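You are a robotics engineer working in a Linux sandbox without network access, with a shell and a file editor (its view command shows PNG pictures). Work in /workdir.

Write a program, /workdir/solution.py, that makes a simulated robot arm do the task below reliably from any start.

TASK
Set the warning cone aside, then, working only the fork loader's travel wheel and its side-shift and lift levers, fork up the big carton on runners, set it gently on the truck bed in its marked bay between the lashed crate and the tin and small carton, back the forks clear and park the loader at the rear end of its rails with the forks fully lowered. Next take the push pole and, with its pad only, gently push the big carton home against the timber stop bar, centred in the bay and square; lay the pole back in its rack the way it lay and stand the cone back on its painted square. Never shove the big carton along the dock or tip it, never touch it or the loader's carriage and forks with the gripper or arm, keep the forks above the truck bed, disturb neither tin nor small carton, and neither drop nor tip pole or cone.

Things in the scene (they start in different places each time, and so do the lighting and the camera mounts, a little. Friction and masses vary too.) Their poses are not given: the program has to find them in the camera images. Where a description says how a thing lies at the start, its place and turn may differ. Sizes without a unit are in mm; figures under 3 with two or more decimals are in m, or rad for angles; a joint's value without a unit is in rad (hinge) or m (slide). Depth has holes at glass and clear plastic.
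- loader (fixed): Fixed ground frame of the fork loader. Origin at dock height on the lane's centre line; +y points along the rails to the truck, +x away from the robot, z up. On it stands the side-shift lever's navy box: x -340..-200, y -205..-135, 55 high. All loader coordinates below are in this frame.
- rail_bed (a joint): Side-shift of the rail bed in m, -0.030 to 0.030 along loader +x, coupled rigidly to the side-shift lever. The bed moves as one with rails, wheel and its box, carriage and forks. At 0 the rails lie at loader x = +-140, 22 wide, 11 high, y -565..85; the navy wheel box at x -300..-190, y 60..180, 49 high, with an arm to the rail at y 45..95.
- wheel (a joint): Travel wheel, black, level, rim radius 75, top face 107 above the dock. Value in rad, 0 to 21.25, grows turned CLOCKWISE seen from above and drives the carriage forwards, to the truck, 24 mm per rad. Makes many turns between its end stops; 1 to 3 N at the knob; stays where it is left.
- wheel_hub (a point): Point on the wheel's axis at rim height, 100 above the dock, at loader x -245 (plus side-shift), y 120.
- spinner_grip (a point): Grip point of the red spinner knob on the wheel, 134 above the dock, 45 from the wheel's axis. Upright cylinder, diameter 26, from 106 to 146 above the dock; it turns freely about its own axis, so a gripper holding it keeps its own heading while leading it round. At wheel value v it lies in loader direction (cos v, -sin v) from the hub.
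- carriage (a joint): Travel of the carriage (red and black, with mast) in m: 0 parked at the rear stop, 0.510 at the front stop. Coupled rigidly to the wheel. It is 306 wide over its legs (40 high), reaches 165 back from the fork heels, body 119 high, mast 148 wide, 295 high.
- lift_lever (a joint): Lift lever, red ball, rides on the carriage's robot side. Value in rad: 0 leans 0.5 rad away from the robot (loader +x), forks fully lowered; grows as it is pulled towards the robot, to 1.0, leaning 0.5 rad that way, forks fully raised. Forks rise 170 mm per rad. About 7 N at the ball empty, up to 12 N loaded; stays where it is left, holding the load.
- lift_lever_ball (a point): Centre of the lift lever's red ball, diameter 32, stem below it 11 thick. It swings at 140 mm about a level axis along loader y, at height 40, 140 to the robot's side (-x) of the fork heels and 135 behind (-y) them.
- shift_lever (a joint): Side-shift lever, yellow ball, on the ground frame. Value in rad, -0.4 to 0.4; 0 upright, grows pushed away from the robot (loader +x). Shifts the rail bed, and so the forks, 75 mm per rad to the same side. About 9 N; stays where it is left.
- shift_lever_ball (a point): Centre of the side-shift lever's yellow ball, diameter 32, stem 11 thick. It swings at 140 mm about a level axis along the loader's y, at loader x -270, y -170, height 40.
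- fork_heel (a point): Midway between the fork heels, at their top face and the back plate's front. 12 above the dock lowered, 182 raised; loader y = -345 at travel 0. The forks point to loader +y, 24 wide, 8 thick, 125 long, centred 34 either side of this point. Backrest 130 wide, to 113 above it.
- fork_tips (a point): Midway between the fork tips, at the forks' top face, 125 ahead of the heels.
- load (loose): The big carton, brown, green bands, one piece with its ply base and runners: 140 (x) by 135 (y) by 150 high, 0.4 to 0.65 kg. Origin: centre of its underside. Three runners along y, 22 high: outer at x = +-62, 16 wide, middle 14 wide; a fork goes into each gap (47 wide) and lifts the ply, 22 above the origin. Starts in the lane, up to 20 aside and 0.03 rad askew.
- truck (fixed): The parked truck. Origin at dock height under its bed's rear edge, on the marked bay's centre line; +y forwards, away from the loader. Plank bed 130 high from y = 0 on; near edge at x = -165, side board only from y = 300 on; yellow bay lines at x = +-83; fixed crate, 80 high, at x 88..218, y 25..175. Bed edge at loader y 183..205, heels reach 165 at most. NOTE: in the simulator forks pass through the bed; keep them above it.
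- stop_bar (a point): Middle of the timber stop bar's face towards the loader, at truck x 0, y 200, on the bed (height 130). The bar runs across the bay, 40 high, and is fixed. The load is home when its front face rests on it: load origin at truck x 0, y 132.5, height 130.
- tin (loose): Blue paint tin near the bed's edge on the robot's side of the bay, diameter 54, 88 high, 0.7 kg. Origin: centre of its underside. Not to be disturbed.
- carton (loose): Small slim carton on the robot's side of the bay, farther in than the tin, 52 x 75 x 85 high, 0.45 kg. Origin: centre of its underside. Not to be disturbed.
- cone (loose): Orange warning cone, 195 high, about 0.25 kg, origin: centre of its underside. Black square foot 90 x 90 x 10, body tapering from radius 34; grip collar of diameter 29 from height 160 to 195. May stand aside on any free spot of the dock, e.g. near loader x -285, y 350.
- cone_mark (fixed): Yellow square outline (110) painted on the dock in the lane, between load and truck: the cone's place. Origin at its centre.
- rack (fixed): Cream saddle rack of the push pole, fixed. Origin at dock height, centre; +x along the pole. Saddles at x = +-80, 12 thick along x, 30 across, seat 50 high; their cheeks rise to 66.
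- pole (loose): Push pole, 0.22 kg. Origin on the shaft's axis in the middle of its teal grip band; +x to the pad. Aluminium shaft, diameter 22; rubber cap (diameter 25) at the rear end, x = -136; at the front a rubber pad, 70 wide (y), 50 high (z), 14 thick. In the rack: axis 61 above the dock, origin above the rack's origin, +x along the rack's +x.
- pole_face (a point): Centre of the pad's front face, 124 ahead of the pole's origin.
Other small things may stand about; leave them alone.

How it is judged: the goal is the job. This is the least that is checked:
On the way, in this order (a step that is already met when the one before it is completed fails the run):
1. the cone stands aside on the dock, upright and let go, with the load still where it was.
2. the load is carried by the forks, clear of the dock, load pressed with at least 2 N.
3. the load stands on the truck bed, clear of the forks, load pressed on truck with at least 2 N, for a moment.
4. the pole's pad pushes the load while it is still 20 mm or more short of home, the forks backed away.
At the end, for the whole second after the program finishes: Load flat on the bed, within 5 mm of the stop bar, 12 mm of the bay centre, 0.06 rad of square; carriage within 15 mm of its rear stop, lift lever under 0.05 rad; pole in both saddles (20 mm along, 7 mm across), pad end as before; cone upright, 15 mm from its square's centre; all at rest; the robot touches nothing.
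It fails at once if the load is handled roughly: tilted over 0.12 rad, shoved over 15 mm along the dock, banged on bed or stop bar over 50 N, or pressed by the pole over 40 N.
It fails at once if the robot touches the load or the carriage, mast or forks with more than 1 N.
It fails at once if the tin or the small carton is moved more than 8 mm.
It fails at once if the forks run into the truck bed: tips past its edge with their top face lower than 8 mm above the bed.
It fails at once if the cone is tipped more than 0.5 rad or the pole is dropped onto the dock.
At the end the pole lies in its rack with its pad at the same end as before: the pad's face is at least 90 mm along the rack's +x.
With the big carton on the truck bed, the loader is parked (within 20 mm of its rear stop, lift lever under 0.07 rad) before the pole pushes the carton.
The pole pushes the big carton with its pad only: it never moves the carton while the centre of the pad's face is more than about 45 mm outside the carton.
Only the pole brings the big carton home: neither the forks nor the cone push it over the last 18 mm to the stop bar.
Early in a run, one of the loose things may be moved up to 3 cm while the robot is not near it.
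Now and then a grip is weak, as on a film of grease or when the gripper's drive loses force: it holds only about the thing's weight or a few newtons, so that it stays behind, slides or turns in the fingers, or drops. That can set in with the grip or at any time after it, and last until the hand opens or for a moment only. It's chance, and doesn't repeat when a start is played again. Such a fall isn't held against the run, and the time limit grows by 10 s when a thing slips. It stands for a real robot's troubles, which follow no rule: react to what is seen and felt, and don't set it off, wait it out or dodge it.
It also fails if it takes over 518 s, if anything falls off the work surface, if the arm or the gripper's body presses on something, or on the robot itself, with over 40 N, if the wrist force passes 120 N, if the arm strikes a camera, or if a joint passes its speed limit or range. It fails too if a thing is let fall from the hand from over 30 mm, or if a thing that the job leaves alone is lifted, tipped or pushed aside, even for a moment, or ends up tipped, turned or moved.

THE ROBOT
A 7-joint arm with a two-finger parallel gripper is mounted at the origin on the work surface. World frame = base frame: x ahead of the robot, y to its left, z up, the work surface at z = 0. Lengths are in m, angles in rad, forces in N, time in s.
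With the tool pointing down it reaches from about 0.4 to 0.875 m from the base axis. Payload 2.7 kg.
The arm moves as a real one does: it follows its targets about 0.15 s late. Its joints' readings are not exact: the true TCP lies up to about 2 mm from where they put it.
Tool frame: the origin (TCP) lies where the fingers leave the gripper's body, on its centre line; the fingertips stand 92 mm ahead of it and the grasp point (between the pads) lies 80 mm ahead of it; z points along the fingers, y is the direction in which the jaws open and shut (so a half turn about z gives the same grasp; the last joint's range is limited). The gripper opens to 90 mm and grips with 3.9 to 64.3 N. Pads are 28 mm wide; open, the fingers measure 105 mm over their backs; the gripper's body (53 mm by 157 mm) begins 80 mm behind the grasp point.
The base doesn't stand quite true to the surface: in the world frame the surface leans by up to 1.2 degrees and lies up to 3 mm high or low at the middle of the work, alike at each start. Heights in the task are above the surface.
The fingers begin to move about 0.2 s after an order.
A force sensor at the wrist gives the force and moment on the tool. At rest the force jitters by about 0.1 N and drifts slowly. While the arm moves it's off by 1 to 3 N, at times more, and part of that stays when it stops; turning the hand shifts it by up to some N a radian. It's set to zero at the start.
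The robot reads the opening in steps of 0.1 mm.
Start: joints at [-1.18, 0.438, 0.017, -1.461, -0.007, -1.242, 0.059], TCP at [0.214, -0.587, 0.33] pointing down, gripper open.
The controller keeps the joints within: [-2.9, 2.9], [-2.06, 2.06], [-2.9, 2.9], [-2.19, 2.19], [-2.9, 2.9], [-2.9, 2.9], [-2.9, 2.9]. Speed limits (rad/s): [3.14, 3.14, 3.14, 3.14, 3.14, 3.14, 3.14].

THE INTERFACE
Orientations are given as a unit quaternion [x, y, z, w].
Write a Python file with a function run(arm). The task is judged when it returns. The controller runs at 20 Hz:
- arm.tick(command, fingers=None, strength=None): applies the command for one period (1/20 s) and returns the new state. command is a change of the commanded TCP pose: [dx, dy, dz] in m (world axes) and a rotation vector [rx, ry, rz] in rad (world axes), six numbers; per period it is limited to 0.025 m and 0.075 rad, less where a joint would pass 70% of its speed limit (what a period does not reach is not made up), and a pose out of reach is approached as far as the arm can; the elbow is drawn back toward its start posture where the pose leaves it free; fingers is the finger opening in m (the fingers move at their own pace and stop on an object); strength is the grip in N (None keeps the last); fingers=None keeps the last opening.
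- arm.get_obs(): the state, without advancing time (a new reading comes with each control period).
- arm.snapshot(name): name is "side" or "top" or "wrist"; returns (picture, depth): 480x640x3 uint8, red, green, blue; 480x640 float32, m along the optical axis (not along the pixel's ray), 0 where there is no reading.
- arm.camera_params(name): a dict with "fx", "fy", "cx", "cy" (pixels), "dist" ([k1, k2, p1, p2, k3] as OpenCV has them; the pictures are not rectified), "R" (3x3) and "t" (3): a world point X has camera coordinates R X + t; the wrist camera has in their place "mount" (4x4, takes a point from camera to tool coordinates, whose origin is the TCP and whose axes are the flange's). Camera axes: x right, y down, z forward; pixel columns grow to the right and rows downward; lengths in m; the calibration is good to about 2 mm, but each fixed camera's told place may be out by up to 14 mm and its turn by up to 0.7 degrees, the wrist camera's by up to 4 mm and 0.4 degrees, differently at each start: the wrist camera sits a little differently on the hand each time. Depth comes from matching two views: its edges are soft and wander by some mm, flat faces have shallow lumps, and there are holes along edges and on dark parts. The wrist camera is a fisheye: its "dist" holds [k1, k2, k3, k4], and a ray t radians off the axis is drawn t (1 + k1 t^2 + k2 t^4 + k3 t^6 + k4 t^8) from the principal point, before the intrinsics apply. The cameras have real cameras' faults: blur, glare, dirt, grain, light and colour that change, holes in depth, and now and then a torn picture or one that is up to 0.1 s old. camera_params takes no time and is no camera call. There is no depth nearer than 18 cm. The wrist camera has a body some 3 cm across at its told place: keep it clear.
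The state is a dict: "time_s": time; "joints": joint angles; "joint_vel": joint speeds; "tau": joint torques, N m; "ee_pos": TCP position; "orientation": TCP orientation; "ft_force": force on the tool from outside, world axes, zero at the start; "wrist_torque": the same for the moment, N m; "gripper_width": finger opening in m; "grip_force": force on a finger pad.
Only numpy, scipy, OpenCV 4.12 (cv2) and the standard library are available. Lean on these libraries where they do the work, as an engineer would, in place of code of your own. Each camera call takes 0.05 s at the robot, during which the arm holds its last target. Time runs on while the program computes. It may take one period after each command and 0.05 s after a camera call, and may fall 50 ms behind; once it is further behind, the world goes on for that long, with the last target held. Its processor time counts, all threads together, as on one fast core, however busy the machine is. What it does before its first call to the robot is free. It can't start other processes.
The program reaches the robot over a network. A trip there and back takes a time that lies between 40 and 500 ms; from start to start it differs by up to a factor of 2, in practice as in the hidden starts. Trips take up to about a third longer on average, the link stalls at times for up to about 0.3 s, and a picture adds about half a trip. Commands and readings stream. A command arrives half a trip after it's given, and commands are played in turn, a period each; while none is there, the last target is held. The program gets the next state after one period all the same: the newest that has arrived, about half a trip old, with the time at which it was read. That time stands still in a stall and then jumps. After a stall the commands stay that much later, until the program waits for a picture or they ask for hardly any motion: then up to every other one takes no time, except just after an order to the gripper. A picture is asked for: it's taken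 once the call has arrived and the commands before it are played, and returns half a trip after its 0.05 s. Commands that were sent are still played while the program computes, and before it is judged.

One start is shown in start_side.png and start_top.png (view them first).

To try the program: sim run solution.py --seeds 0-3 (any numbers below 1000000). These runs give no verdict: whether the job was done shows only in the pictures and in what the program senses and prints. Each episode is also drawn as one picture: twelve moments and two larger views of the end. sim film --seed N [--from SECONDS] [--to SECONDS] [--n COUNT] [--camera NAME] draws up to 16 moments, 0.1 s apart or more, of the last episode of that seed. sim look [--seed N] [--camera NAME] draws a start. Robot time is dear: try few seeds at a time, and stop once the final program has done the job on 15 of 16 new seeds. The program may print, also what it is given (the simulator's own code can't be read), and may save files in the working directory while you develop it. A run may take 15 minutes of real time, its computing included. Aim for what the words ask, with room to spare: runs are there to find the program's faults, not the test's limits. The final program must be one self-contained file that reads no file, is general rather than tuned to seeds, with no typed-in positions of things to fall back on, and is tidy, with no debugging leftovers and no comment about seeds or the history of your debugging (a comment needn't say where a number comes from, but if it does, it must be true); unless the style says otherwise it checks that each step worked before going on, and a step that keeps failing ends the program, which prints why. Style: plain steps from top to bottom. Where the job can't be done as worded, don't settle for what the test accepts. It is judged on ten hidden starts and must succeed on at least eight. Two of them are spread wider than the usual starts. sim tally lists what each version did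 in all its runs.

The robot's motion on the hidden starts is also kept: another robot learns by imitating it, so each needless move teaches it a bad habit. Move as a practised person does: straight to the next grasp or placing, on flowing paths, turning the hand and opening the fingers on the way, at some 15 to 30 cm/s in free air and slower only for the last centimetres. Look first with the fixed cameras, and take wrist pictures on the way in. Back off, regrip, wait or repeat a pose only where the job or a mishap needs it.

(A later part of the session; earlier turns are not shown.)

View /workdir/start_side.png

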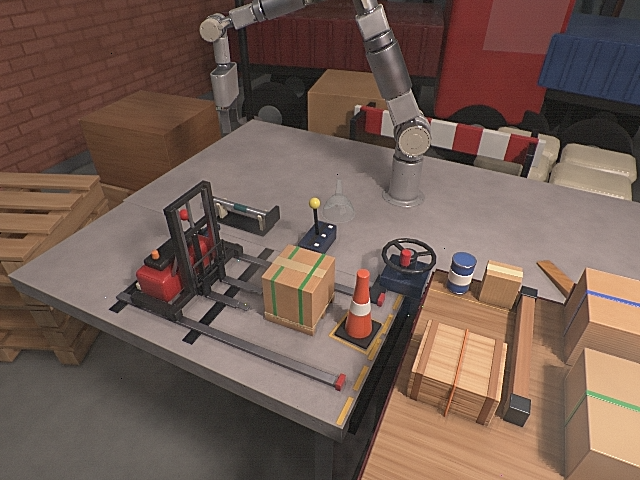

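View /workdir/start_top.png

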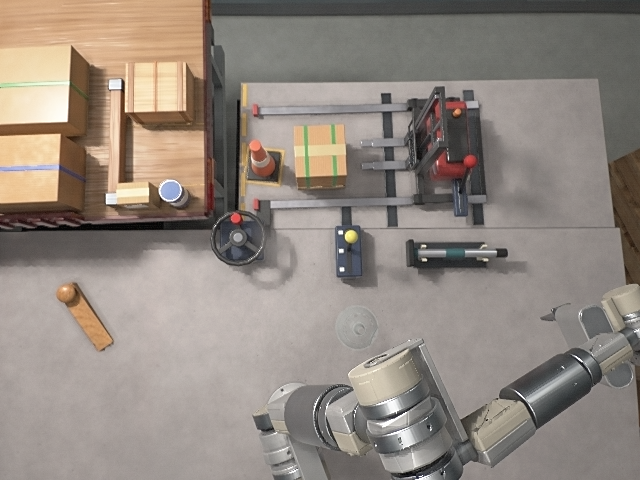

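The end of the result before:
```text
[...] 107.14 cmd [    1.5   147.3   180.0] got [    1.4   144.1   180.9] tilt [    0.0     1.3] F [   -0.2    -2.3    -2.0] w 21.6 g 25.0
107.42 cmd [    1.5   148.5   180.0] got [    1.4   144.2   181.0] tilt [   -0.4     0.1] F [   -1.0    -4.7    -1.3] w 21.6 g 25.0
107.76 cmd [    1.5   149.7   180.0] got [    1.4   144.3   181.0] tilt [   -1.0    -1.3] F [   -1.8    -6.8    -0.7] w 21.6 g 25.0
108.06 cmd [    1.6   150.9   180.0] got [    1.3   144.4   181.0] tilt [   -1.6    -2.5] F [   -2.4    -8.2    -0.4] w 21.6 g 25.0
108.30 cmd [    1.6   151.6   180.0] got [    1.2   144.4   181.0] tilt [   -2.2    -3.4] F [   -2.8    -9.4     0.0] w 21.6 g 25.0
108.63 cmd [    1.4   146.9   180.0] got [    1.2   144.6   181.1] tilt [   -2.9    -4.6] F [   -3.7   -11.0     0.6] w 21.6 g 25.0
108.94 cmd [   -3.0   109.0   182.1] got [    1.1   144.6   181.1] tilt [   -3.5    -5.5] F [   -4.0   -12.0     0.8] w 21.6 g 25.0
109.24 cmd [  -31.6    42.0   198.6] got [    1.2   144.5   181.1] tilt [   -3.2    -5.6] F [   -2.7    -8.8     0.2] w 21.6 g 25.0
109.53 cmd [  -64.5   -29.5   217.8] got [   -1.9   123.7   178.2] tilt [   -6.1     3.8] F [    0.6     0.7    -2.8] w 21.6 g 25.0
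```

```bash
cd /workdir; cat > ed.py <<'E'
s=open('solution.py').read()
def rep(a,b):
    global s
    assert s.count(a)==1,(s.count(a),a)
    s=s.replace(a,b)
def between(a,b,new):
    global s
    i=s.index(a);j=s.index(b,i) if b else len(s)
    s=s[:i]+new+s[j:]
def save():open('solution.py','w').write(s)
E
cat > e1.py <<'E'
from ed import *
between('class View:','    def mark(','''class View:
    """The coloured points of a picture, in the loader's frame."""

    def __init__(self, colours, points):
        self.colours, self.points = colours, points

    def __add__(self, other):
        return View(np.vstack([self.colours, other.colours]), np.vstack([self.points, other.points]))

    def around(self, place, radius, above=7):
        points = self.points[self.points[:, 2] > above]
        return points[np.hypot(*(points[:, :2] - place[:2]).T) < radius]

    def load(self, guess):
        points = self.around(guess, 160, above=guess[2] + 30)
        found, count = locate(load_shape, guess, pose(10, 10, 10, 0.05), points, gates=(35, 16, 7))
        require(count > 800, "the big carton is not where it should be")
        return found

    def truck(self, guess):
        points = self.around(compose(guess, pose(30, 100)), 260, above=95)
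        return locate(truck_shape, guess, pose(5, 5, 0, 0.03), points[np.abs(points[:, 2] - BED) > 6])[0]

    def cone(self, near):
        points = self.around(near, 90, above=40)
        guess = search("cone", height_map(points), CONE_TOP[:12], [0])
        return locate(cone_shape, guess, pose(10, 10), points)[0]

    def pole(self, guess):
        found, count = locate(pole_shape, guess, pose(10, 10, 10, 0.1, 0.1, 0.1), self.around(guess, 190, above=12),
                              gates=(30, 14, 6))
        require(count > 500, "the pole is not where it should be")
        return found

    def rack(self, pole):
        """Where the pole belongs, from the saddles under it."""
        points = self.around(pole, 150, above=14)
        local = into(pole, points)
        cheeks = local[(span(np.abs(local[:, 0]), 15, 24) < 0) & (local[:, 2] > -20) & (pole_shape(local) > 4), 1]
        offsets = np.arange(-35.0, 36.0)
        votes = [np.exp(-((np.abs(cheeks - offset) - 80) / 6) ** 2).sum() for offset in offsets]
        require(max(votes) > 10, "cannot find the pole's rack")
        return compose(pose(*pole[:2], POLE_IN_RACK, pole[3]), pose(y=offsets[np.argmax(votes)]))

''')
rep('''    return values(steps)

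''','''    return values(steps)


def locate(shape, guess, leeway, points, gates=(16, 7)):
    """A thing's pose, and how many of the points lie on it."""
    found = fit(lambda q, p: shape(into(q, p)), guess, leeway, points, gates)
    return found, np.count_nonzero(np.abs(shape(into(found, points))) < 4)

''')
between('class Scene:','# ---------------------------------------------------------------- the robot','''class Scene:
    """What is known of the loader and of the things round it."""

    def __init__(self, arm):
        self.cameras = {name: Camera(arm, name) for name in ("top", "side", "wrist")}
        shots = {name: camera.capture() for name, camera in self.cameras.items()}
        self.level = upright(sum(dock_plane(points)[0] for _, points, _ in shots.values()))
        self.frames = {}                # the loader's pose, as each camera has it
        self.touch_offset = pose()      # from where the wrist camera sees things to where they are felt
        self.joints = np.zeros(3)
        view = self.find_loader("side", shots["side"], SHIFT, WHEEL, LIFT) + self.find_loader("top", shots["top"])
        self.frames["wrist"] = (self.frames["top"] + self.frames["side"]) / 2
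        self.heights = height_map(view.points)
        self.truck = view.truck(search("truck", self.heights, TRUCK_TOP, np.arange(-0.2, 0.21, 0.04)))
        self.load = view.load(search("big carton", self.heights, LOAD_TOP, [0]))
        self.cone = search("cone", self.heights, CONE_TOP, [0])
        self.pole = at_height(search("pole", self.heights, POLE_TOP, np.arange(-1.2, 1.21, 0.08)), POLE_IN_RACK)

    def levelled(self, shot):
        """A shot's points in the robot's level frame, turned about the camera to lay the dock flat."""
        _, points, eye = shot
        normal, spot = dock_plane(points)
        turn = (upright(self.level.apply(normal)) * self.level).as_matrix()
        origin = self.level.apply(eye) - turn @ eye
        return points @ turn.T + origin, (turn @ spot + origin)[2]

    def find_loader(self, name, shot, *controls):
        points, floor = self.levelled(shot)
        bed = search("loader", height_map(points - (0, 0, floor)), LOADER_TOP, np.arange(-0.24, 0.25, 0.03))
        if SHIFT in controls:
            values = np.linspace(*CONTROL_RANGES[SHIFT], 30)
            spots = [handle(SHIFT, self.joints, a) - (SHIFT_RATE * a, 0, 0) for a in values]
            self.joints[SHIFT] = values[np.argmax(handle_votes(SHIFT, spots, into(at_height(bed, floor), points)))]
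        self.frames[name] = compose(bed, pose(-self.fork_x))
        return self.look(name, *controls, shot=shot)

    def look(self, name, *controls, shot=None):
        """Take a picture and read the given controls' values from it.

        The loader's pose is fitted in every wrist picture, and in a fixed camera's first `shot`.
        """
        leeway = np.r_[pose(6, 6, 0, 0.01) if shot or name == "wrist" else pose(), 0, 0, 0]
        shot = shot or self.cameras[name].capture()
        points, floor = self.levelled(shot)
        frame = at_height(self.frames[name], floor)
        raised = points[points[:, 2] > floor + 7]
        local = into(frame, raised)
        near = (span(local[:, 0], -380, 210) < 0) & (span(local[:, 1], -590, 220) < 0)
        for control in controls:
            leeway[6 + control] = 0.1
            if name == "wrist":
                self.find_handle(control, local[near])
        found = np.r_[frame, self.joints]
        if leeway.any():
            found = fit(lambda q, p: loader_shape(into(q, p), q[6:]), found, leeway, raised[near])
        self.frames[name], self.joints = found[:6], found[6:]
        return View(shot[0], into(found, points))

    def find_handle(self, control, points):
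        """Set a control's value to that at which its handle is seen, if it is."""
        low, high = CONTROL_RANGES[control]
        values = np.linspace(max(low, self.joints[control] - np.pi), min(high, self.joints[control] + np.pi), 60)
        votes = handle_votes(control, [handle(control, self.joints, a) for a in values], points)
        if max(votes) > 100:
            self.joints[control] = values[np.argmax(votes)]

    def hand(self, place):
        """The hand's pose for a pose in the loader's frame."""
        return compose(self.frames["wrist"] + self.touch_offset, place)

    def place(self, hand):
        """The pose in the loader's frame for a pose of the hand."""
        return relative(self.frames["wrist"] + self.touch_offset, hand)

    @property
    def fork_x(self):
        return SHIFT_RATE * self.joints[SHIFT]

    @property
    def heel_y(self):
        return HEEL_Y + TRAVEL_RATE * self.joints[WHEEL]

    @property
    def fork_top(self):
        return FORK_TOP + LIFT_RATE * self.joints[LIFT]


''')
rep('''def mast_shape(''','''def handle_votes(control, spots, points):
    """How many of the points would lie on a control's handle, for each spot it might be at."""
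    points = points[np.all((points > np.min(spots, 0) - 20) & (points < np.max(spots, 0) + 20), axis=1)]
    return [np.exp(-(handle_shape(control, points - spot) / 4) ** 2).sum() for spot in spots]


def mast_shape(''')
between('    def reach(',None,'''    def settle(self):
        """Wait until the readings show the hand at rest near its target."""
        times, places = [], []
        for _ in range(40):
            self.wait(1)
            times.append(self.arm.get_obs()["time_s"])
            places.append(self.position)
            recent = np.array(places)[np.array(times) > times[-1] - 0.22]
            if times[-1] - times[0] > self.delay and len(recent) > 2 and np.ptp(recent, axis=0).max() < 0.5:
                return

    def reach(self, grasp):
        self.move((grasp + pose(z=40), 0.7 * FAST), (grasp + pose(z=10), NEAR), (grasp, SLOW))

    def grip(self, thickness, strength):
        """Shut the fingers; true if they stop on something of that thickness."""
        asked, width = self.arm.get_obs()["time_s"], self.width
        self.step(self.pose, 0.0, strength)
        for _ in range(50):
            self.wait(1)
            if self.width > width - 1:
                self.delay = self.arm.get_obs()["time_s"] - asked
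            if self.width < 5 or self.holds(thickness) and self.arm.get_obs()["grip_force"] > 0.8 * strength:
                break
        return self.holds(thickness)

    def holds(self, thickness):
        return -3.5 < self.width - thickness < 2.5

    def release(self, *way_out, meanwhile=None):
        """Open the fingers, and return what `meanwhile` does. The next move starts with `way_out`."""
        self.step(self.pose, OPEN)
        self.wait(4)
        result = meanwhile() if meanwhile else None
        for _ in range(50):
            if self.width > 38 and self.arm.get_obs()["grip_force"] < 1:
                break
            self.wait(1)
        self.way_out = list(way_out)
        return result


def look_from(robot, scene, place, *controls):
    """Take a wrist picture from a pose in the loader's frame, unless that was the last thing done."""
    hand = scene.hand(place)
    if robot.view is None or np.linalg.norm((hand - robot.pose)[:3]) > 25:
        robot.move((hand, FAST))
        robot.wait(5)
        robot.view = scene.look("wrist", *controls)
        if np.linalg.norm(robot.position - robot.pose[:3]) > 8:
            robot.settle()
            robot.adopt_reading()
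            robot.view = scene.look("wrist", *controls)
    return robot.view


# ---------------------------------------------------------------- working the loader

def viewpoint(scene, control):
    """Where the hand looks at a control from, on its way in; it is clear of the mast."""
    x, y, _ = handle(control, scene.joints)
    return pose(scene.fork_x - 235, 15, HOVER) if control == WHEEL else pose(min(x, scene.fork_x - 150), y - 15, HOVER)


def swing_lever(robot, scene, lever, target, rate):
    """Lead the gripped ball along its arc. The arm yields, so it aims ahead and goes by its readings."""
    start = scene.joints[lever]

    def seen(value):
        return scene.hand(pose(*handle(lever, scene.joints, value)))

    offset = pose(*(robot.position - seen(start)[:3]))
    angles = np.linspace(-0.6, 1.2, 1801)
    pivot = -270 if lever == SHIFT else scene.fork_x - 140
    at_stop = target in CONTROL_RANGES[lever]
    direction = np.sign(target - start)
    sent, aim = start, target + direction * (0.08 if at_stop else 0.04)
    for _ in range(TRIES):
        values = flowing([[sent], [aim]], [abs(aim - sent) / rate], blend=0.35)[:, 0]
        held = robot.follow([seen(v) + offset for v in values], until=lambda: not robot.holds(BALL))
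        robot.settle()
        lean = np.arcsin((scene.place(pose(*robot.position) - offset)[0] - pivot) / 140)
        scene.joints[lever] = lean if lever == SHIFT else 0.5 - lean
        short = direction * (target - scene.joints[lever])
        print("   lever", lever, target, scene.joints[lever], offset[:3])
        if not (held and robot.holds(BALL)):
            return False
        if short < (0.02 if at_stop else 0.012):
            return True
        sent, aim = aim, aim + direction * short
    return False


def crank_wheel(robot, scene, target, rate):
    """Lead the gripped knob round. The circle it makes the hand run tells where the hub really is."""
    start = scene.joints[WHEEL]
    hub = scene.hand(pose(scene.fork_x - 245, 120))
    track = [robot.position]

    def lost():
        if robot.holds(KNOB):
            track.append(robot.position)
        return abs(robot.width - KNOB) > 8

    values = flowing([[start], [target]], [abs(target - start) / rate], blend=0.6)[:, 0]
    lift = pose(z=robot.position[2] - scene.hand(pose(*handle(WHEEL, scene.joints)))[2])
    held = robot.follow([scene.hand(pose(*handle(WHEEL, scene.joints, v))) + lift for v in values], until=lost)
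    robot.settle()
    held = held and not lost()
    x, y, _ = into(hub, np.array(track)).T
    scene.joints[WHEEL] = np.unwrap(np.r_[start, np.arctan2(-y, x)])[-1]
    if held and abs(target - start) > 4.5:
        circle = least_squares(lambda c: np.hypot(x - c[0], y - c[1]) - c[2], [0, 0, 45])
        print("   circle", circle.x, circle.fun.std(), target, scene.joints[WHEEL])
        if circle.fun.std() < 1:
            scene.touch_offset[:2] += circle.x[:2]
    return held


def work_control(robot, scene, control, target, rate):
    """Bring a control to a value, at `rate` rad/s. Returns the side camera's view of the outcome."""
    for _ in range(TRIES):
        look_from(robot, scene, viewpoint(scene, control), control)
        robot.reach(scene.hand(pose(*handle(control, scene.joints))) + pose(z=1.5))
        if control == WHEEL:
            done = robot.grip(KNOB, 16) and crank_wheel(robot, scene, target, rate)
        else:
            done = robot.grip(BALL, 13) and swing_lever(robot, scene, control, target, rate)
        way_out = [(robot.pose + pose(z=45), NEAR)]
        if control == WHEEL or control == LIFT and scene.joints[LIFT] < 0.5:
            way_out.append((scene.hand(viewpoint(scene, control)), FAST))
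        if done:
            return robot.release(*way_out, meanwhile=lambda: scene.look("side", SHIFT))
        print(f"Lost hold of the {CONTROL_NAMES[control]}; taking it again.")
        robot.release(*way_out)
    raise Failure(f"cannot work the {CONTROL_NAMES[control]}")


def side_shift(robot, scene, distance):
    target = np.clip(scene.joints[SHIFT] + distance / SHIFT_RATE, *CONTROL_RANGES[SHIFT])
    return work_control(robot, scene, SHIFT, target, 0.5)


def line_forks_up_with_load(robot, scene):
    view = look_from(robot, scene, viewpoint(scene, SHIFT), SHIFT)
    for tolerance in (1.5, 4, 4, 4):
        scene.load = view.load(scene.load)
        aside = scene.load[0] - scene.fork_x
        print("   load", scene.load[:4], aside)
        if abs(aside) < tolerance:
            return
        view = side_shift(robot, scene, aside)
    raise Failure("cannot line the forks up with the big carton")


def fork_up_load(robot, scene):
    for _ in range(TRIES):
        heel = scene.load[1] - LOAD_HALF - HEEL_GAP
        scene.load = work_control(robot, scene, WHEEL, (heel - HEEL_Y) / TRAVEL_RATE, 2.8).load(scene.load)
        print("   load", scene.load[:4], "gap", scene.load[1] - LOAD_HALF - scene.heel_y)
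        if scene.load[1] - LOAD_HALF - scene.heel_y < 2 * HEEL_GAP:
            break
    else:
        raise Failure("cannot drive the forks under the big carton")
    for _ in range(TRIES):
        view = work_control(robot, scene, LIFT, 1.0, 0.6)
        scene.load = view.load(at_height(scene.load, scene.fork_top - RUNNERS))
        print("   load", scene.load[:4])
        if scene.load[2] > BED + 18:
            return
    raise Failure("cannot raise the big carton above the truck bed")


def carry_load_to_bay(robot, scene):
    bay = out_of(scene.truck, [0, 55, 0])
    for tolerance in (2, 5, 5, 8):
        aside = bay[0] - scene.load[0]
        print("   load", scene.load[:4], aside)
        if abs(aside) < tolerance:
            break
        scene.load = side_shift(robot, scene, aside).load(scene.load + pose(aside))
    else:
        raise Failure("cannot line the big carton up with the bay")
    heel = scene.heel_y
    view = work_control(robot, scene, WHEEL, CONTROL_RANGES[WHEEL][1] - 0.15, 2.8)
    scene.load = view.load(scene.load + pose(y=scene.heel_y - heel))
    print("   load on truck", relative(scene.truck, scene.load)[:4])
    require(relative(scene.truck, scene.load)[1] > 18, "the big carton is not far enough over the truck bed")


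def set_load_down(robot, scene):
    """Lower the forks to midway between the bed and the carton's ply."""
    height = BED + 15.5
    for _ in range(TRIES):
        view = work_control(robot, scene, LIFT, (height - FORK_TOP) / LIFT_RATE, 0.22)
        scene.load = view.load(at_height(scene.load, BED))
        look_from(robot, scene, viewpoint(scene, WHEEL), WHEEL, LIFT)
        print("   load on truck", relative(scene.truck, scene.load)[:4], "forks", scene.fork_top)
        if abs(scene.load[2] - BED) < 3 and abs(scene.fork_top - height) < 4.5:
            return
    raise Failure("cannot set the big carton down with the forks free under it")


def park_loader(robot, scene):
    view = work_control(robot, scene, WHEEL, 0.0, 3.2)
    load = view.load(scene.load)
    require(np.linalg.norm((load - scene.load)[:3]) < 12, "the big carton came back with the forks")
    for _ in range(TRIES):
        if scene.joints[WHEEL] > 0.4:
            view = work_control(robot, scene, WHEEL, 0.0, 2.0)
        if scene.joints[LIFT] > 0.035:
            view = work_control(robot, scene, LIFT, 0.0, 0.8)
        robot.way_out = robot.way_out[:1]
        look_from(robot, scene, viewpoint(scene, LIFT), WHEEL, LIFT)
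        if scene.joints[WHEEL] <= 0.4 and scene.joints[LIFT] <= 0.035:
            return view
    raise Failure("cannot park the loader")


# ---------------------------------------------------------------- the cone

def free_spot(scene):
    """The roomiest spot of bare dock beside the lane, between the side-shift lever and the wheel."""
    taken = ndimage.binary_opening(np.abs(ndimage.median_filter(scene.heights, 3)) > 14)
    room = CELL * ndimage.distance_transform_edt(~taken)
    spots = patch((-300, -292), (-70, -20), 0, 2, 11)
    rooms = room[tuple(np.round((spots[:, :2] - MAP_CORNER) / CELL).astype(int).T)]
    print("   room", rooms.max(), spots[np.argmax(rooms)])
    require(rooms.max() > 65, "there is no free spot for the cone")
    return pose(*spots[np.argmax(rooms)])


def over_cone(place):
    return pose(place[0], place[1] - 20, HOVER + 10)


def move_cone(robot, scene, goal, via, height, check_from, *controls):
    """Carry the cone to a goal, with its foot at a height, and check on it from the next viewpoint."""
    for _ in range(TRIES):
        scene.cone = look_from(robot, scene, over_cone(scene.cone)).cone(scene.cone)
        grasp, end = (scene.hand(pose(*p[:2], COLLAR)) for p in (scene.cone, goal))
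        robot.reach(grasp)
        if robot.grip(COLLAR_WIDTH, 15):
            robot.move((grasp + pose(z=25), NEAR), (grasp + pose(z=height), FAST),
                       (scene.hand(pose(*via, COLLAR + height)), FAST), (end + pose(z=height), FAST),
                       (end + pose(z=35), FAST), (end + pose(z=12), NEAR), (end, SLOW),
                       until=lambda: not robot.holds(COLLAR_WIDTH))
        require(robot.holds(COLLAR_WIDTH), "cone slipped")
        robot.wait(2)
        robot.release((robot.pose + pose(z=45), NEAR))
        scene.cone = look_from(robot, scene, check_from, *controls).cone(goal)
        print("   cone", scene.cone[:2], goal[:2])
        if np.linalg.norm((scene.cone - goal)[:2]) < 9:
            return
    raise Failure("cannot stand the cone in its place")


def set_cone_aside(robot, scene):
    robot.step(robot.pose, OPEN)
    view = look_from(robot, scene, over_cone(scene.cone))
    print("   truck", scene.truck[:4], view.truck(scene.truck)[:4])
    scene.truck = (scene.truck + view.truck(scene.truck)) / 2
    spot = free_spot(scene)
    move_cone(robot, scene, spot, (spot + scene.cone)[:2] / 2, 172, viewpoint(scene, SHIFT), SHIFT)


def stand_cone_back(robot, scene, mark):
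    move_cone(robot, scene, mark, (-110, -25), 45, over_cone(mark))


# ---------------------------------------------------------------- the pole

def hand_for_pole(scene, pole, hold):
    """The hand's pose that puts the pole at a pose; `hold` is the pole's pose in the hand."""
    hand = pose(yaw=pole[3], pitch=pole[4] - hold[4])
    hand[:3] = pole[:3] - turn_of(hand).apply(hold[:3])
    return scene.hand(hand)


def over_pole(pole):
    return compose(pose(*pole[:2], 0, pole[3]), pose(0, -45, 195))


def push_load_home(robot, scene):
    view = look_from(robot, scene, over_pole(scene.pole))
    scene.pole = view.pole(scene.pole)
    rack = view.rack(scene.pole)
    print("   pole", scene.pole, "rack", rack)
    hold = pose(y=-10)
    seat = hand_for_pole(scene, rack, hold)
    robot.reach(hand_for_pole(scene, scene.pole, hold))
    require(robot.grip(SHAFT, 25), "pole")
    start = at_height(compose(scene.load, pose(0, -LOAD_HALF - PAD_FACE - 25)), PUSH_HEIGHT)
    robot.way_out = [(robot.pose + pose(z=30), NEAR), (at_height(robot.pose, 240), FAST), (scene.hand(pose(-120, -190, 250)), FAST)]
    look_from(robot, scene, scene.place(hand_for_pole(scene, start, hold)))
    require(robot.holds(SHAFT), "pole slipped")
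    view = scene.look("side")
    print("   load", relative(scene.truck, view.load(scene.load))[:4], "pole", locate(pole_shape, start, pose(3, 10, 5, .01, .1), view.around(start, 150, 100))[0] - start)
    end = compose(scene.truck, pose(0, HOME_Y - LOAD_HALF - PAD_FACE, PUSH_HEIGHT))
    zero = robot.force
    robot.move(*[(hand_for_pole(scene, compose(p, pose(y=y)), hold), v) for p, y, v in ((start, 28, 40), (end, -10, 55), (end, 5, 15))])
    robot.settle()
    print("   push", robot.force - zero)
    view = scene.look("side")
    print("   load", relative(scene.truck, view.load(compose(scene.truck, pose(0, HOME_Y, BED))))[:4], "truck", view.truck(scene.truck)[:4], scene.truck[:4],
          "pole", locate(pole_shape, end, pose(3, 10, 5, .01, .1), view.around(end, 150, 140))[0] - end)
    robot.move((compose(robot.pose, pose(y=-40)), NEAR), (scene.hand(pose(-120, -190, 250)), FAST),
               (at_height(seat, 240), FAST), (seat + pose(z=45), FAST), (seat + pose(z=20), NEAR), (seat, SLOW))
    robot.wait(2)
    robot.release((robot.pose + pose(z=45), NEAR))
    view = look_from(robot, scene, over_pole(rack) + pose(y=45))
    pole = view.pole(rack)
    print("   pole", relative(view.rack(pole), pole), relative(rack, pole))
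    robot.way_out = [(scene.hand(pose(rack[0], -260, HOVER)), FAST)]


def run(arm):
    try:
        scene = Scene(arm)
        robot = Robot(arm, scene.level)
        cone_start = scene.cone
        set_cone_aside(robot, scene)
        line_forks_up_with_load(robot, scene)
        fork_up_load(robot, scene)
        carry_load_to_bay(robot, scene)
        set_load_down(robot, scene)
        view = park_loader(robot, scene)
        score, mark = view.mark(cone_start)
        print("   mark", score, mark)
        push_load_home(robot, scene)
        stand_cone_back(robot, scene, mark)
        print("   mark", robot.view.mark(mark))
    except Failure as failure:
        print("Stopped:", failure)
''')
rep('''    angles = np.linspace(-0.6, 1.2, 1801)\n''','')
rep('''let go
''','''let go
        self.view = None        # the wrist picture, if the hand has not moved since
        self.delay = 0.5        # from an order to the first reading that shows it, in s
''')
rep("self.pose, self.tcp, self.turn = target, tcp, turn","self.pose, self.tcp, self.turn, self.view = target, tcp, turn, None")
rep('''COLLAR = 176.0
''','''HEEL_GAP = 12.0                             # left between the fork heels and the carton
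COLLAR = 175.0                              # height at which the cone is gripped
BALL, KNOB, COLLAR_WIDTH, SHAFT = 32.0, 26.0, 29.0, 22.0
PUSH_HEIGHT = BED + 50
''')
save()
E
python3 e1.py; time sh go.sh 1-4; cut -c1-230 o.txt
```

```text
seed 1: ran (79.25 s, 1.02 s of it while the program computed)
  peaks (forces smoothed over 0.04 s; joint_speed as a share of its limit): {'wrist_N': 34.27, 'joint_speed': 0.23}
  printed:
    1.5  look side (0, 1, 2) [693.423  36.516 -11.994   0.022] [-0.277 -0.001 -0.04 ] cpu 0.09
    1.6  look top () [681.604  45.566  -9.924   0.028] [-0.277 -0.001 -0.04 ] cpu 0.05
    6.0  look wrist () [688.571  35.214  -7.793   0.022] [-0.277 -0.001 -0.04 ] cpu 0.07
    6.0    truck [  1.406 182.857   0.      0.004] [  2.139 181.673   0.     -0.003]
    6.0    room 88.60022573334675 [-300.  -40.    0.]
    14.2  look wrist (0,) [690.027  27.889  -6.106   0.01 ] [-0.276 -0.001 -0.04 ] cpu 0.07
    14.2    cone [-299.662  -36.823] [-300.  -40.]
    14.2    load [  -6.163 -113.708   -0.049   -0.002] 14.52478455457419
    17.6    lever 0 -0.08217553068282277 -0.09589564861808864 [2.636 0.026 2.503]
    18.6    lever 0 -0.08217553068282277 -0.08061373068601257 [2.636 0.026 2.503]
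    19.4  look side (0,) [693.423  36.516 -11.853   0.022] [-0.083 -0.001 -0.04 ] cpu 0.05
    19.4    load [  -8.25  -115.435   -0.375   -0.009] -2.0287213597414313
    21.6  look wrist (1,) [688.362  34.102  -8.074   0.019] [-0.083 -0.011 -0.04 ] cpu 0.09
    28.0    circle [-0.006 -0.404 44.965] 0.1128301266812618 6.252691138903178 6.289001596919988
    28.8  look side (0,) [693.423  36.516 -12.202   0.022] [-0.084  6.289 -0.04 ] cpu 0.06
    28.8    load [  -8.614 -114.766   -0.116   -0.012] gap 11.798298257988733
    32.3  look wrist (2,) [692.688  31.999  -5.506   0.016] [-0.084  6.289 -0.002] cpu 0.09
    37.2    lever 2 1.0 0.9974133018634092 [ 0.794 -0.119  0.951]
    38.1  look side (0,) [693.423  36.516 -12.205   0.022] [-0.091  6.289  0.997] cpu 0.07
    38.1    load [  -8.148 -113.319  159.99    -0.008]
    38.1    load [  -8.148 -113.319  159.99    -0.008] 9.881508213634781
    40.4  look wrist (0,) [689.476  33.905  -5.778   0.022] [-0.082  6.289  0.997] cpu 0.09
    43.6    lever 0 0.04075852235513766 0.028005776743329224 [1.369 0.051 2.094]
    44.5    lever 0 0.04075852235513766 0.04057321010846887 [1.369 0.051 2.094]
    45.3  look side (0,) [693.423  36.516 -12.302   0.022] [0.028 6.289 0.997] cpu 0.07
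    45.3    load [   0.7   -114.005  159.692   -0.001] 1.0332387388263549
    47.5  look wrist (1,) [689.224  33.425  -7.14    0.02 ] [0.028 6.345 0.997] cpu 0.06
    56.4    circle [ 0.124 -0.316 45.032] 0.16566168618006583 21.1 21.08766109074037
    57.2  look side (0,) [693.423  36.516 -12.749   0.022] [ 0.046 21.088  0.997] cpu 0.04
    57.2    load on truck [ -1.502  44.251 159.918  -0.004]
    59.3  look wrist (2,) [688.126  33.8    -7.05    0.018] [ 0.046 21.088  0.997] cpu 0.08
    63.3    lever 2 0.7852941176470588 0.7915181228664574 [0.221 1.842 2.288]
    64.1  look side (0,) [693.423  36.516 -11.923   0.022] [ 0.049 21.088  0.792] cpu 0.06
    65.9  look wrist (1, 2) [687.399  31.725  -7.26    0.016] [ 0.049 21.094  0.8  ] cpu 0.07
    65.9    load on truck [ -1.736  41.977 129.657  -0.003] forks 147.9374788444175
    76.9    circle [ 0.277 -0.295 44.906] 0.30278713509572014 0.0 0.028793190104095426
    77.7  look side (0,) [693.423  36.516 -11.639   0.022] [0.041 0.029 0.8  ] cpu 0.06
    77.7 Stopped: the big carton came back with the forks
    KEY 70149
seed 2: ran (118.99 s, 1.43 s of it while the program computed)
  peaks (forces smoothed over 0.04 s; joint_speed as a share of its limit): {'wrist_N': 36.66, 'joint_speed': 0.22}
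  printed:
    1.4  look side (0, 1, 2) [698.486  10.373 -17.838  -0.02 ] [0.003 0.014 0.006] cpu 0.04
    1.5  look top () [698.554   4.849  -1.136  -0.026] [0.003 0.014 0.006] cpu 0.04
    5.9  look wrist () [689.252   4.136 -14.232  -0.03 ] [0.003 0.014 0.006] cpu 0.06
    5.9    truck [ -5.875 198.857   0.     -0.018] [ -4.857 195.142   0.     -0.025]
    5.9    room 87.3212459828649 [-300.  -40.    0.]
    14.3  look wrist (0,) [692.444  -0.002 -11.029  -0.04 ] [0.01  0.014 0.006] cpu 0.09
    14.3    cone [-298.126  -36.285] [-300.  -40.]
    14.3    load [  5.252 -96.537   0.476  -0.023] 4.525271638670465
    17.3    lever 0 0.07002667981712801 0.07134004407888443 [-1.802  0.429  1.68 ]
    18.2  look side (0,) [698.486  10.373 -18.321  -0.02 ] [0.087 0.014 0.006] cpu 0.05
    18.2    load [  3.506 -99.962  -0.693  -0.023] -3.0073510794450575
    20.6  look wrist (1,) [689.146   0.574 -13.076  -0.035] [0.087 0.001 0.006] cpu 0.08
    26.8    circle [-4.141 -0.377 44.905] 0.5769289182133467 6.897428538132611 6.789664516535185
    27.6  look side (0,) [698.486  10.373 -18.089  -0.02 ] [0.116 6.79  0.006] cpu 0.07
    27.6    load [   3.321 -100.09    -0.047   -0.03 ] gap 14.458438436202357
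    31.1  look wrist (2,) [695.007   0.471 -11.897  -0.04 ] [0.116 6.79  0.002] cpu 0.10
    36.1    lever 2 1.0 1.0017667067058063 [ 0.281 -0.123  0.984]
    36.9  look side (0,) [698.486  10.373 -18.478  -0.02 ] [0.115 6.79  1.002] cpu 0.05
    36.9    load [  3.373 -97.956 159.86   -0.025]
    36.9    load [  3.373 -97.956 159.86   -0.025] -7.553352676046838
    39.1  look wrist (0,) [691.721   1.761 -10.933  -0.034] [0.108 6.79  1.002] cpu 0.06
    42.3    lever 0 0.014450644721910585 0.03291961629798747 [ 1.394 -0.054  2.131]
    43.2    lever 0 0.014450644721910585 0.017452653882731716 [ 1.394 -0.054  2.131]
    44.1  look side (0,) [698.486  10.373 -17.919  -0.02 ] [0.019 6.79  1.002] cpu 0.04
    44.1    load [ -3.887 -98.085 159.575  -0.025] -0.29385734334256375
    46.4  look wrist (1,) [689.402  -0.563 -12.098  -0.034] [0.019 6.859 1.002] cpu 0.09
    55.1    circle [-0.842 -0.786 45.064] 0.12123999099009479 21.1 21.098108325950175
    55.9  look side (0,) [698.486  10.373 -17.979  -0.02 ] [ 0.021 21.098  1.002] cpu 0.04
    55.9    load on truck [  0.625  43.846 159.61   -0.008]
    57.9  look wrist (2,) [688.671  -0.09  -12.115  -0.043] [ 0.021 21.098  0.994] cpu 0.07
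    62.0    lever 2 0.7852941176470588 0.7825849934609133 [0.945 1.298 2.411]
    62.8  look side (0,) [698.486  10.373 -17.935  -0.02 ] [ 0.023 21.098  0.783] cpu 0.08
    64.7  look wrist (1, 2) [687.503  -1.651 -12.194  -0.041] [ 0.023 21.115  0.789] cpu 0.10
    64.7    load on truck [  0.264  40.432 129.838  -0.007] forks 146.15188782437002
    75.6    circle [ 0.453  0.255 44.958] 0.3913909332596301 0.0 -0.03402216225515088
    76.3  look side (0,) [698.486  10.373 -18.504  -0.02 ] [ 0.023 -0.034  0.789] cpu 0.05
    80.3  look wrist (2,) [697.389   0.11  -10.887  -0.039] [ 0.023 -0.034  0.791] cpu 0.07
    84.3    lever 2 0.0 -0.006153041951949545 [ 0.531 -0.101 -0.116]
    85.0  look side (0,) [698.486  10.373 -17.786  -0.02 ] [ 0.027 -0.034 -0.006] cpu 0.05
    87.0  look wrist (1, 2) [694.584   1.715 -10.976  -0.035] [ 0.027 -0.056  0.004] cpu 0.07
    87.1    mark 0.4325037896633148 [-7.    63.     0.     0.115  0.     0.   ]
    88.7  look wrist () [695.661  -0.05   -9.965  -0.037] [ 0.027 -0.056  0.004] cpu 0.05
    88.7    pole [-261.791 -463.621   60.592    0.136    0.001    0.006] rack [-261.926 -462.63    61.       0.136    0.       0.   ]
    95.2  look wrist () [688.551   5.223 -13.38   -0.03 ] [ 0.027 -0.056  0.004] cpu 0.06
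    95.7  look side () [698.486  10.373 -18.013  -0.02 ] [ 0.027 -0.056  0.004] cpu 0.04
    95.7    load [  0.404  45.584 129.484  -0.002] pole [ 6.348 -5.435  2.604  0.001 -0.002  0.   ]
    100.0    push [-2.506 -8.453  1.563]
    100.6  look side () [698.486  10.373 -18.153  -0.02 ] [ 0.027 -0.056  0.004] cpu 0.03
    100.6    load [  1.879 139.725 129.507  -0.009] truck [ -6.226 196.192   0.     -0.02 ] [ -5.366 196.999   0.     -0.022] pole [ 0.021 -0.857 -0.201  0.003 -0.008  0.   ]
    107.6  look wrist () [695.412  -0.134  -9.687  -0.037] [ 0.027 -0.056  0.004] cpu 0.06
    107.7    pole [-0.     1.    -0.515  0.     0.004 -0.013] [-1.336 -0.45  -0.515 -0.007  0.004 -0.013]
    110.5  look wrist () [688.929  -3.841 -10.946  -0.041] [ 0.027 -0.056  0.004] cpu 0.09
    117.4  look wrist () [688.256   2.552 -12.95   -0.034] [ 0.027 -0.056  0.004] cpu 0.08
    117.4    cone [-4.26  59.116] [-7. 63.]
    117.5    mark (0.4388793408870697, array([-7.   , 63.   ,  0.   ,  0.065,  0.   ,  0.   ]))
    KEY 10021
seed 3: ran (123.18 s, 1.54 s of it while the program computed)
  peaks (forces smoothed over 0.04 s; joint_speed as a share of its limit): {'wrist_N': 34.76, 'joint_speed': 0.27}
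  printed:
    1.6  look side (0, 1, 2) [685.654  10.584  -9.179   0.003] [-0.138 -0.027 -0.001] cpu 0.05
    1.7  look top () [689.007  -5.821  -3.509   0.007] [-0.138 -0.027 -0.001] cpu 0.05
    6.0  look wrist () [685.315   0.16   -6.742  -0.004] [-0.138 -0.027 -0.001] cpu 0.06
    6.1    truck [  6.651 186.091   0.      0.   ] [  5.457 184.626   0.     -0.001]
    6.1    room 86.31338250816034 [-300.  -40.    0.]
    14.4  look wrist (0,) [686.525  -2.338  -6.736  -0.006] [-0.117 -0.027 -0.001] cpu 0.09
    14.4    cone [-297.199  -36.787] [-300.  -40.]
    14.4    load [ -15.012 -113.861   -0.134   -0.02 ] -6.202906638285784
    17.6    lever 0 -0.2001626479761424 -0.15837102714223955 [-1.999  0.327  1.905]
    18.6    lever 0 -0.2001626479761424 -0.20033981265766726 [-1.999  0.327  1.905]
    19.5  look side (0,) [685.654  10.584  -8.854   0.003] [-0.217 -0.027 -0.001] cpu 0.06
    19.5    load [ -19.173 -113.438   -0.043   -0.033] -2.8964345070950053
    21.9  look wrist (1,) [686.032   0.244  -6.197  -0.004] [-0.217 -0.001 -0.001] cpu 0.09
    28.1    circle [-3.488 -0.151 44.98 ] 0.5605896064430512 6.335909097548279 6.339759129096962
    28.9  look side (0,) [685.654  10.584  -9.261   0.003] [-0.18   6.34  -0.001] cpu 0.05
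    28.9    load [ -18.549 -113.787    0.119   -0.026] gap 11.558910481557604
    32.3  look wrist (2,) [690.03   -1.732  -7.978  -0.005] [-0.18   6.34  -0.002] cpu 0.07
    37.4    lever 2 1.0 1.0003809172232554 [ 0.026 -0.089  0.618]
    38.2  look side (0,) [685.654  10.584  -9.177   0.003] [-0.185  6.34   1.   ] cpu 0.07
    38.3    load [ -18.073 -113.025  159.648   -0.022]
    38.3    load [ -18.073 -113.025  159.648   -0.022] 24.153967247624177
    40.5  look wrist (0,) [685.351   0.211  -6.398   0.   ] [-0.164  6.34   1.   ] cpu 0.09
    44.4    lever 0 0.13748109971079822 0.11488327492995992 [0.85  0.032 2.119]
    45.5    lever 0 0.13748109971079822 0.14346901311341803 [0.85  0.032 2.119]
    46.3  look side (0,) [685.654  10.584  -9.548   0.003] [0.125 6.34  1.   ] cpu 0.08
    46.4    load [   4.77  -112.822  159.653   -0.013] 1.3114866218932262
    48.7  look wrist (1,) [684.16   -5.552  -5.061  -0.011] [0.125 6.431 1.   ] cpu 0.06
    57.6    circle [-0.216 -0.82  45.053] 0.14991432973972946 21.1 21.09526870575462
    58.5  look side (0,) [685.654  10.584  -9.408   0.003] [ 0.131 21.095  1.   ] cpu 0.06
    58.5    load on truck [ -0.614  50.438 159.323  -0.03 ]
    60.6  look wrist (2,) [684.901  -1.597  -6.009  -0.009] [ 0.131 21.095  0.999] cpu 0.10
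    64.9    lever 2 0.7852941176470588 0.7851983993227378 [0.628 1.446 2.394]
    65.7  look side (0,) [685.654  10.584  -9.644   0.003] [ 0.138 21.095  0.785] cpu 0.06
    67.7  look wrist (1, 2) [683.175  -3.67   -6.113  -0.01 ] [ 0.138 21.127  0.79 ] cpu 0.08
    67.7    load on truck [ -0.114  52.78  129.619  -0.023] forks 146.3389049909747
    78.7    circle [ 0.008  0.157 44.877] 0.27062296336057545 0.0 -0.01414648191781841
    79.5  look side (0,) [685.654  10.584  -9.895   0.003] [ 0.125 -0.014  0.79 ] cpu 0.05
    83.6  look wrist (2,) [690.62   -1.605  -9.193  -0.003] [ 0.125 -0.014  0.791] cpu 0.07
    88.0    lever 2 0.0 -0.004375531819700629 [ 0.376  0.005 -0.071]
    89.0  look side (0,) [685.654  10.584  -9.654   0.003] [ 0.134 -0.014 -0.004] cpu 0.04
    91.1  look wrist (1, 2) [688.802  -0.677  -8.677  -0.002] [ 0.134 -0.043 -0.001] cpu 0.09
    91.1    mark 0.429989218711853 [-21.     75.      0.     -0.035   0.      0.   ]
    93.1  look wrist () [687.6    -1.637  -7.709  -0.002] [ 0.134 -0.043 -0.001] cpu 0.05
    93.2    pole [-303.554 -361.988   60.306   -0.136    0.002   -0.001] rack [-303.554 -361.988   61.      -0.136    0.       0.   ]
    99.6  look wrist () [684.917   0.19   -6.856  -0.004] [ 0.134 -0.043 -0.001] cpu 0.07
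    100.2  look side () [685.654  10.584  -9.237   0.003] [ 0.134 -0.043 -0.001] cpu 0.04
    100.2    load [ -0.665  54.283 129.872  -0.021] pole [ 1.797 -3.444  0.12   0.001 -0.009  0.   ]
    104.3    push [-1.048 -6.102  2.173]
    104.9  look side () [685.654  10.584  -9.399   0.003] [ 0.134 -0.043 -0.001] cpu 0.04
    105.0    load [ -0.12  139.822 129.44    0.003] truck [  5.963 185.229   0.     -0.005] [  6.054 185.358   0.     -0.   ] pole [ 0.998  0.344 -0.84  -0.007 -0.005  0.   ]
    111.8  look wrist () [688.414  -4.691  -6.928  -0.008] [ 0.134 -0.043 -0.001] cpu 0.08
    111.8    pole [-0.    -1.    -0.618  0.     0.002  0.002] [ 0.039 -0.894 -0.618 -0.004  0.002  0.002]
    114.3  look wrist () [684.851  -6.568  -5.794  -0.012] [ 0.134 -0.043 -0.001] cpu 0.06
    121.5  look wrist () [684.348  -1.272  -5.788  -0.005] [ 0.134 -0.043 -0.001] cpu 0.06
    121.5    cone [-18.242  73.072] [-21.  75.]
    121.7    mark (0.3192483186721802, array([-21.   ,  73.   ,   0.   ,  -0.035,   0.   ,   0.   ]))
    KEY 66007
seed 4: ran (128.45 s, 0.84 s of it while the program computed)
  peaks (forces smoothed over 0.04 s; joint_speed as a share of its limit): {'wrist_N': 36.51, 'joint_speed': 0.24}
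  printed:
    2.1  look side (0, 1, 2) [698.663   3.762 -12.971  -0.02 ] [ 0.011 -0.009 -0.036] cpu 0.06
    2.2  look top () [690.796  15.478 -13.136  -0.041] [ 0.011 -0.009 -0.036] cpu 0.06
    6.9  look wrist () [698.085  17.198 -11.301  -0.03 ] [ 0.011 -0.009 -0.036] cpu 0.06
    6.9    truck [ 12.33  195.556   0.      0.004] [ 12.834 193.746   0.     -0.003]
    7.0    room 90.0 [-300.  -40.    0.]
    15.8  look wrist (0,) [701.544  17.172  -9.945  -0.029] [-0.006 -0.009 -0.036] cpu 0.09
    15.8    cone [-300.341  -37.23 ] [-300.  -40.]
    15.8    load [   5.469 -115.956    0.141   -0.025] 5.928081025757707
    19.2    lever 0 0.07291577496982608 0.07385760176427403 [-1.157  1.32   1.922]
    20.3  look side (0,) [698.663   3.762 -13.575  -0.02 ] [ 0.107 -0.009 -0.036] cpu 0.06
    20.4    load [   4.968 -115.405    0.799   -0.019] -3.035555246300513
    22.9  look wrist (1,) [698.228  14.763 -11.72   -0.033] [ 0.107 -0.012 -0.036] cpu 0.08
    29.2    circle [-2.529 -0.056 44.846] 0.09261065259958887 6.253956763606955 6.157668806784333
    30.2  look side (0,) [698.663   3.762 -13.206  -0.02 ] [ 0.107  6.158 -0.036] cpu 0.04
    30.2    load [   4.806 -114.808    0.287   -0.015] gap 14.907842512335833
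    33.8  look wrist (2,) [701.009  16.484  -9.227  -0.03 ] [0.107 6.158 0.003] cpu 0.09
    39.4    lever 2 1.0 1.0019785090121498 [ 0.592 -0.197  1.197]
    40.5  look side (0,) [698.663   3.762 -13.064  -0.02 ] [0.101 6.158 1.002] cpu 0.05
    40.5    load [   4.799 -114.654  161.107   -0.012]
    40.5    load [   4.799 -114.654  161.107   -0.012] 7.738069518092879
    42.9  look wrist (0,) [700.214  18.856  -9.699  -0.026] [0.084 6.158 1.002] cpu 0.06
    46.6    lever 0 0.20384773133683456 0.20287651806390655 [ 1.158 -0.045  2.074]
    47.6  look side (0,) [698.663   3.762 -13.514  -0.02 ] [0.218 6.158 1.002] cpu 0.06
    47.6    load [  14.087 -114.769  160.91    -0.021] -1.5494410628810815
    50.1  look wrist (1,) [699.05   17.472 -11.269  -0.027] [0.218 6.273 1.002] cpu 0.09
    59.3    circle [ 0.044 -0.64  45.032] 0.12565787674273568 21.1 21.08971728946957
    60.4  look side (0,) [698.663   3.762 -12.211  -0.02 ] [ 0.217 21.09   1.002] cpu 0.04
    60.4    load on truck [  0.712  35.44  160.114  -0.008]
    62.7  look wrist (2,) [698.533  16.526 -10.601  -0.033] [ 0.217 21.09   0.998] cpu 0.08
    67.0    lever 2 0.7852941176470588 0.785425557581376 [0.645 2.007 2.32 ]
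    68.0  look side (0,) [698.663   3.762 -13.391  -0.02 ] [ 0.224 21.09   0.785] cpu 0.05
    70.0  look wrist (1, 2) [697.264  14.615 -10.894  -0.033] [ 0.224 21.121  0.79 ] cpu 0.07
    70.0    load on truck [  1.125  36.318 130.467  -0.02 ] forks 146.37193286872923
    81.1    circle [ 0.684  0.066 44.986] 0.1973314106078014 0.0 -0.01425315293328919
    82.3  look side (0,) [698.663   3.762 -13.873  -0.02 ] [ 0.229 -0.014  0.79 ] cpu 0.05
    86.4  look wrist (2,) [703.247  14.972  -9.463  -0.034] [ 0.229 -0.014  0.79 ] cpu 0.07
    90.7    lever 2 0.0 -0.0018510223275751692 [0.161 0.014 0.327]
    91.8  look side (0,) [698.663   3.762 -13.274  -0.02 ] [ 0.224 -0.014 -0.002] cpu 0.06
    93.9  look wrist (1, 2) [701.615  16.263  -8.642  -0.032] [ 0.224 -0.031 -0.   ] cpu 0.07
    94.0    mark 0.3264126479625702 [ 8.    75.     0.    -0.135  0.     0.   ]
    96.0  look wrist () [701.58   14.929  -8.692  -0.032] [ 0.224 -0.031 -0.   ] cpu 0.05
    96.0    pole [-281.56  -433.701   60.469    0.062    0.002    0.002] rack [-281.56  -433.701   61.       0.062    0.       0.   ]
    102.7  look wrist () [698.426  19.183 -10.47   -0.025] [ 0.224 -0.031 -0.   ] cpu 0.07
    103.5  look side () [698.663   3.762 -13.125  -0.02 ] [ 0.224 -0.031 -0.   ] cpu 0.04
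    103.5    load [  1.163  44.659 130.001  -0.019] pole [ 3.419 -1.357  1.851  0.004 -0.003  0.   ]
    108.0    push [-3.161 -9.158  2.341]
    109.0  look side () [698.663   3.762 -13.457  -0.02 ] [ 0.224 -0.031 -0.   ] cpu 0.03
    109.0    load [  0.37  137.323 130.804   0.01 ] truck [ 12.802 195.876   0.     -0.001] [ 12.582 194.651   0.      0.001] pole [ 0.512  0.164  0.693  0.008 -0.012  0.   ]
    116.5  look wrist () [702.424  14.183  -8.266  -0.034] [ 0.224 -0.031 -0.   ] cpu 0.05
    116.5    pole [ 0.    -1.    -0.527  0.     0.003 -0.016] [-0.936  0.159 -0.527 -0.003  0.003 -0.016]
    119.3  look wrist () [697.734  11.16  -10.354  -0.036] [ 0.224 -0.031 -0.   ] cpu 0.05
    126.8  look wrist () [698.223  19.148 -10.069  -0.022] [ 0.224 -0.031 -0.   ] cpu 0.09
    126.8    cone [11.187 71.312] [ 8. 75.]
    126.8    mark (0.25948500633239746, array([10.   , 71.   ,  0.   , -0.135,  0.   ,  0.   ]))
    KEY 32557
seed 1 drawn, picture: /workdir/pics/film_20_1.png
seed 2 drawn, picture: /workdir/pics/film_20_2.png
seed 3 drawn, picture: /workdir/pics/film_20_3.png
seed 4 drawn, picture: /workdir/pics/film_20_4.png
4 run

real	2m4.197s
user	0m0.057s
sys	0m0.018s
```

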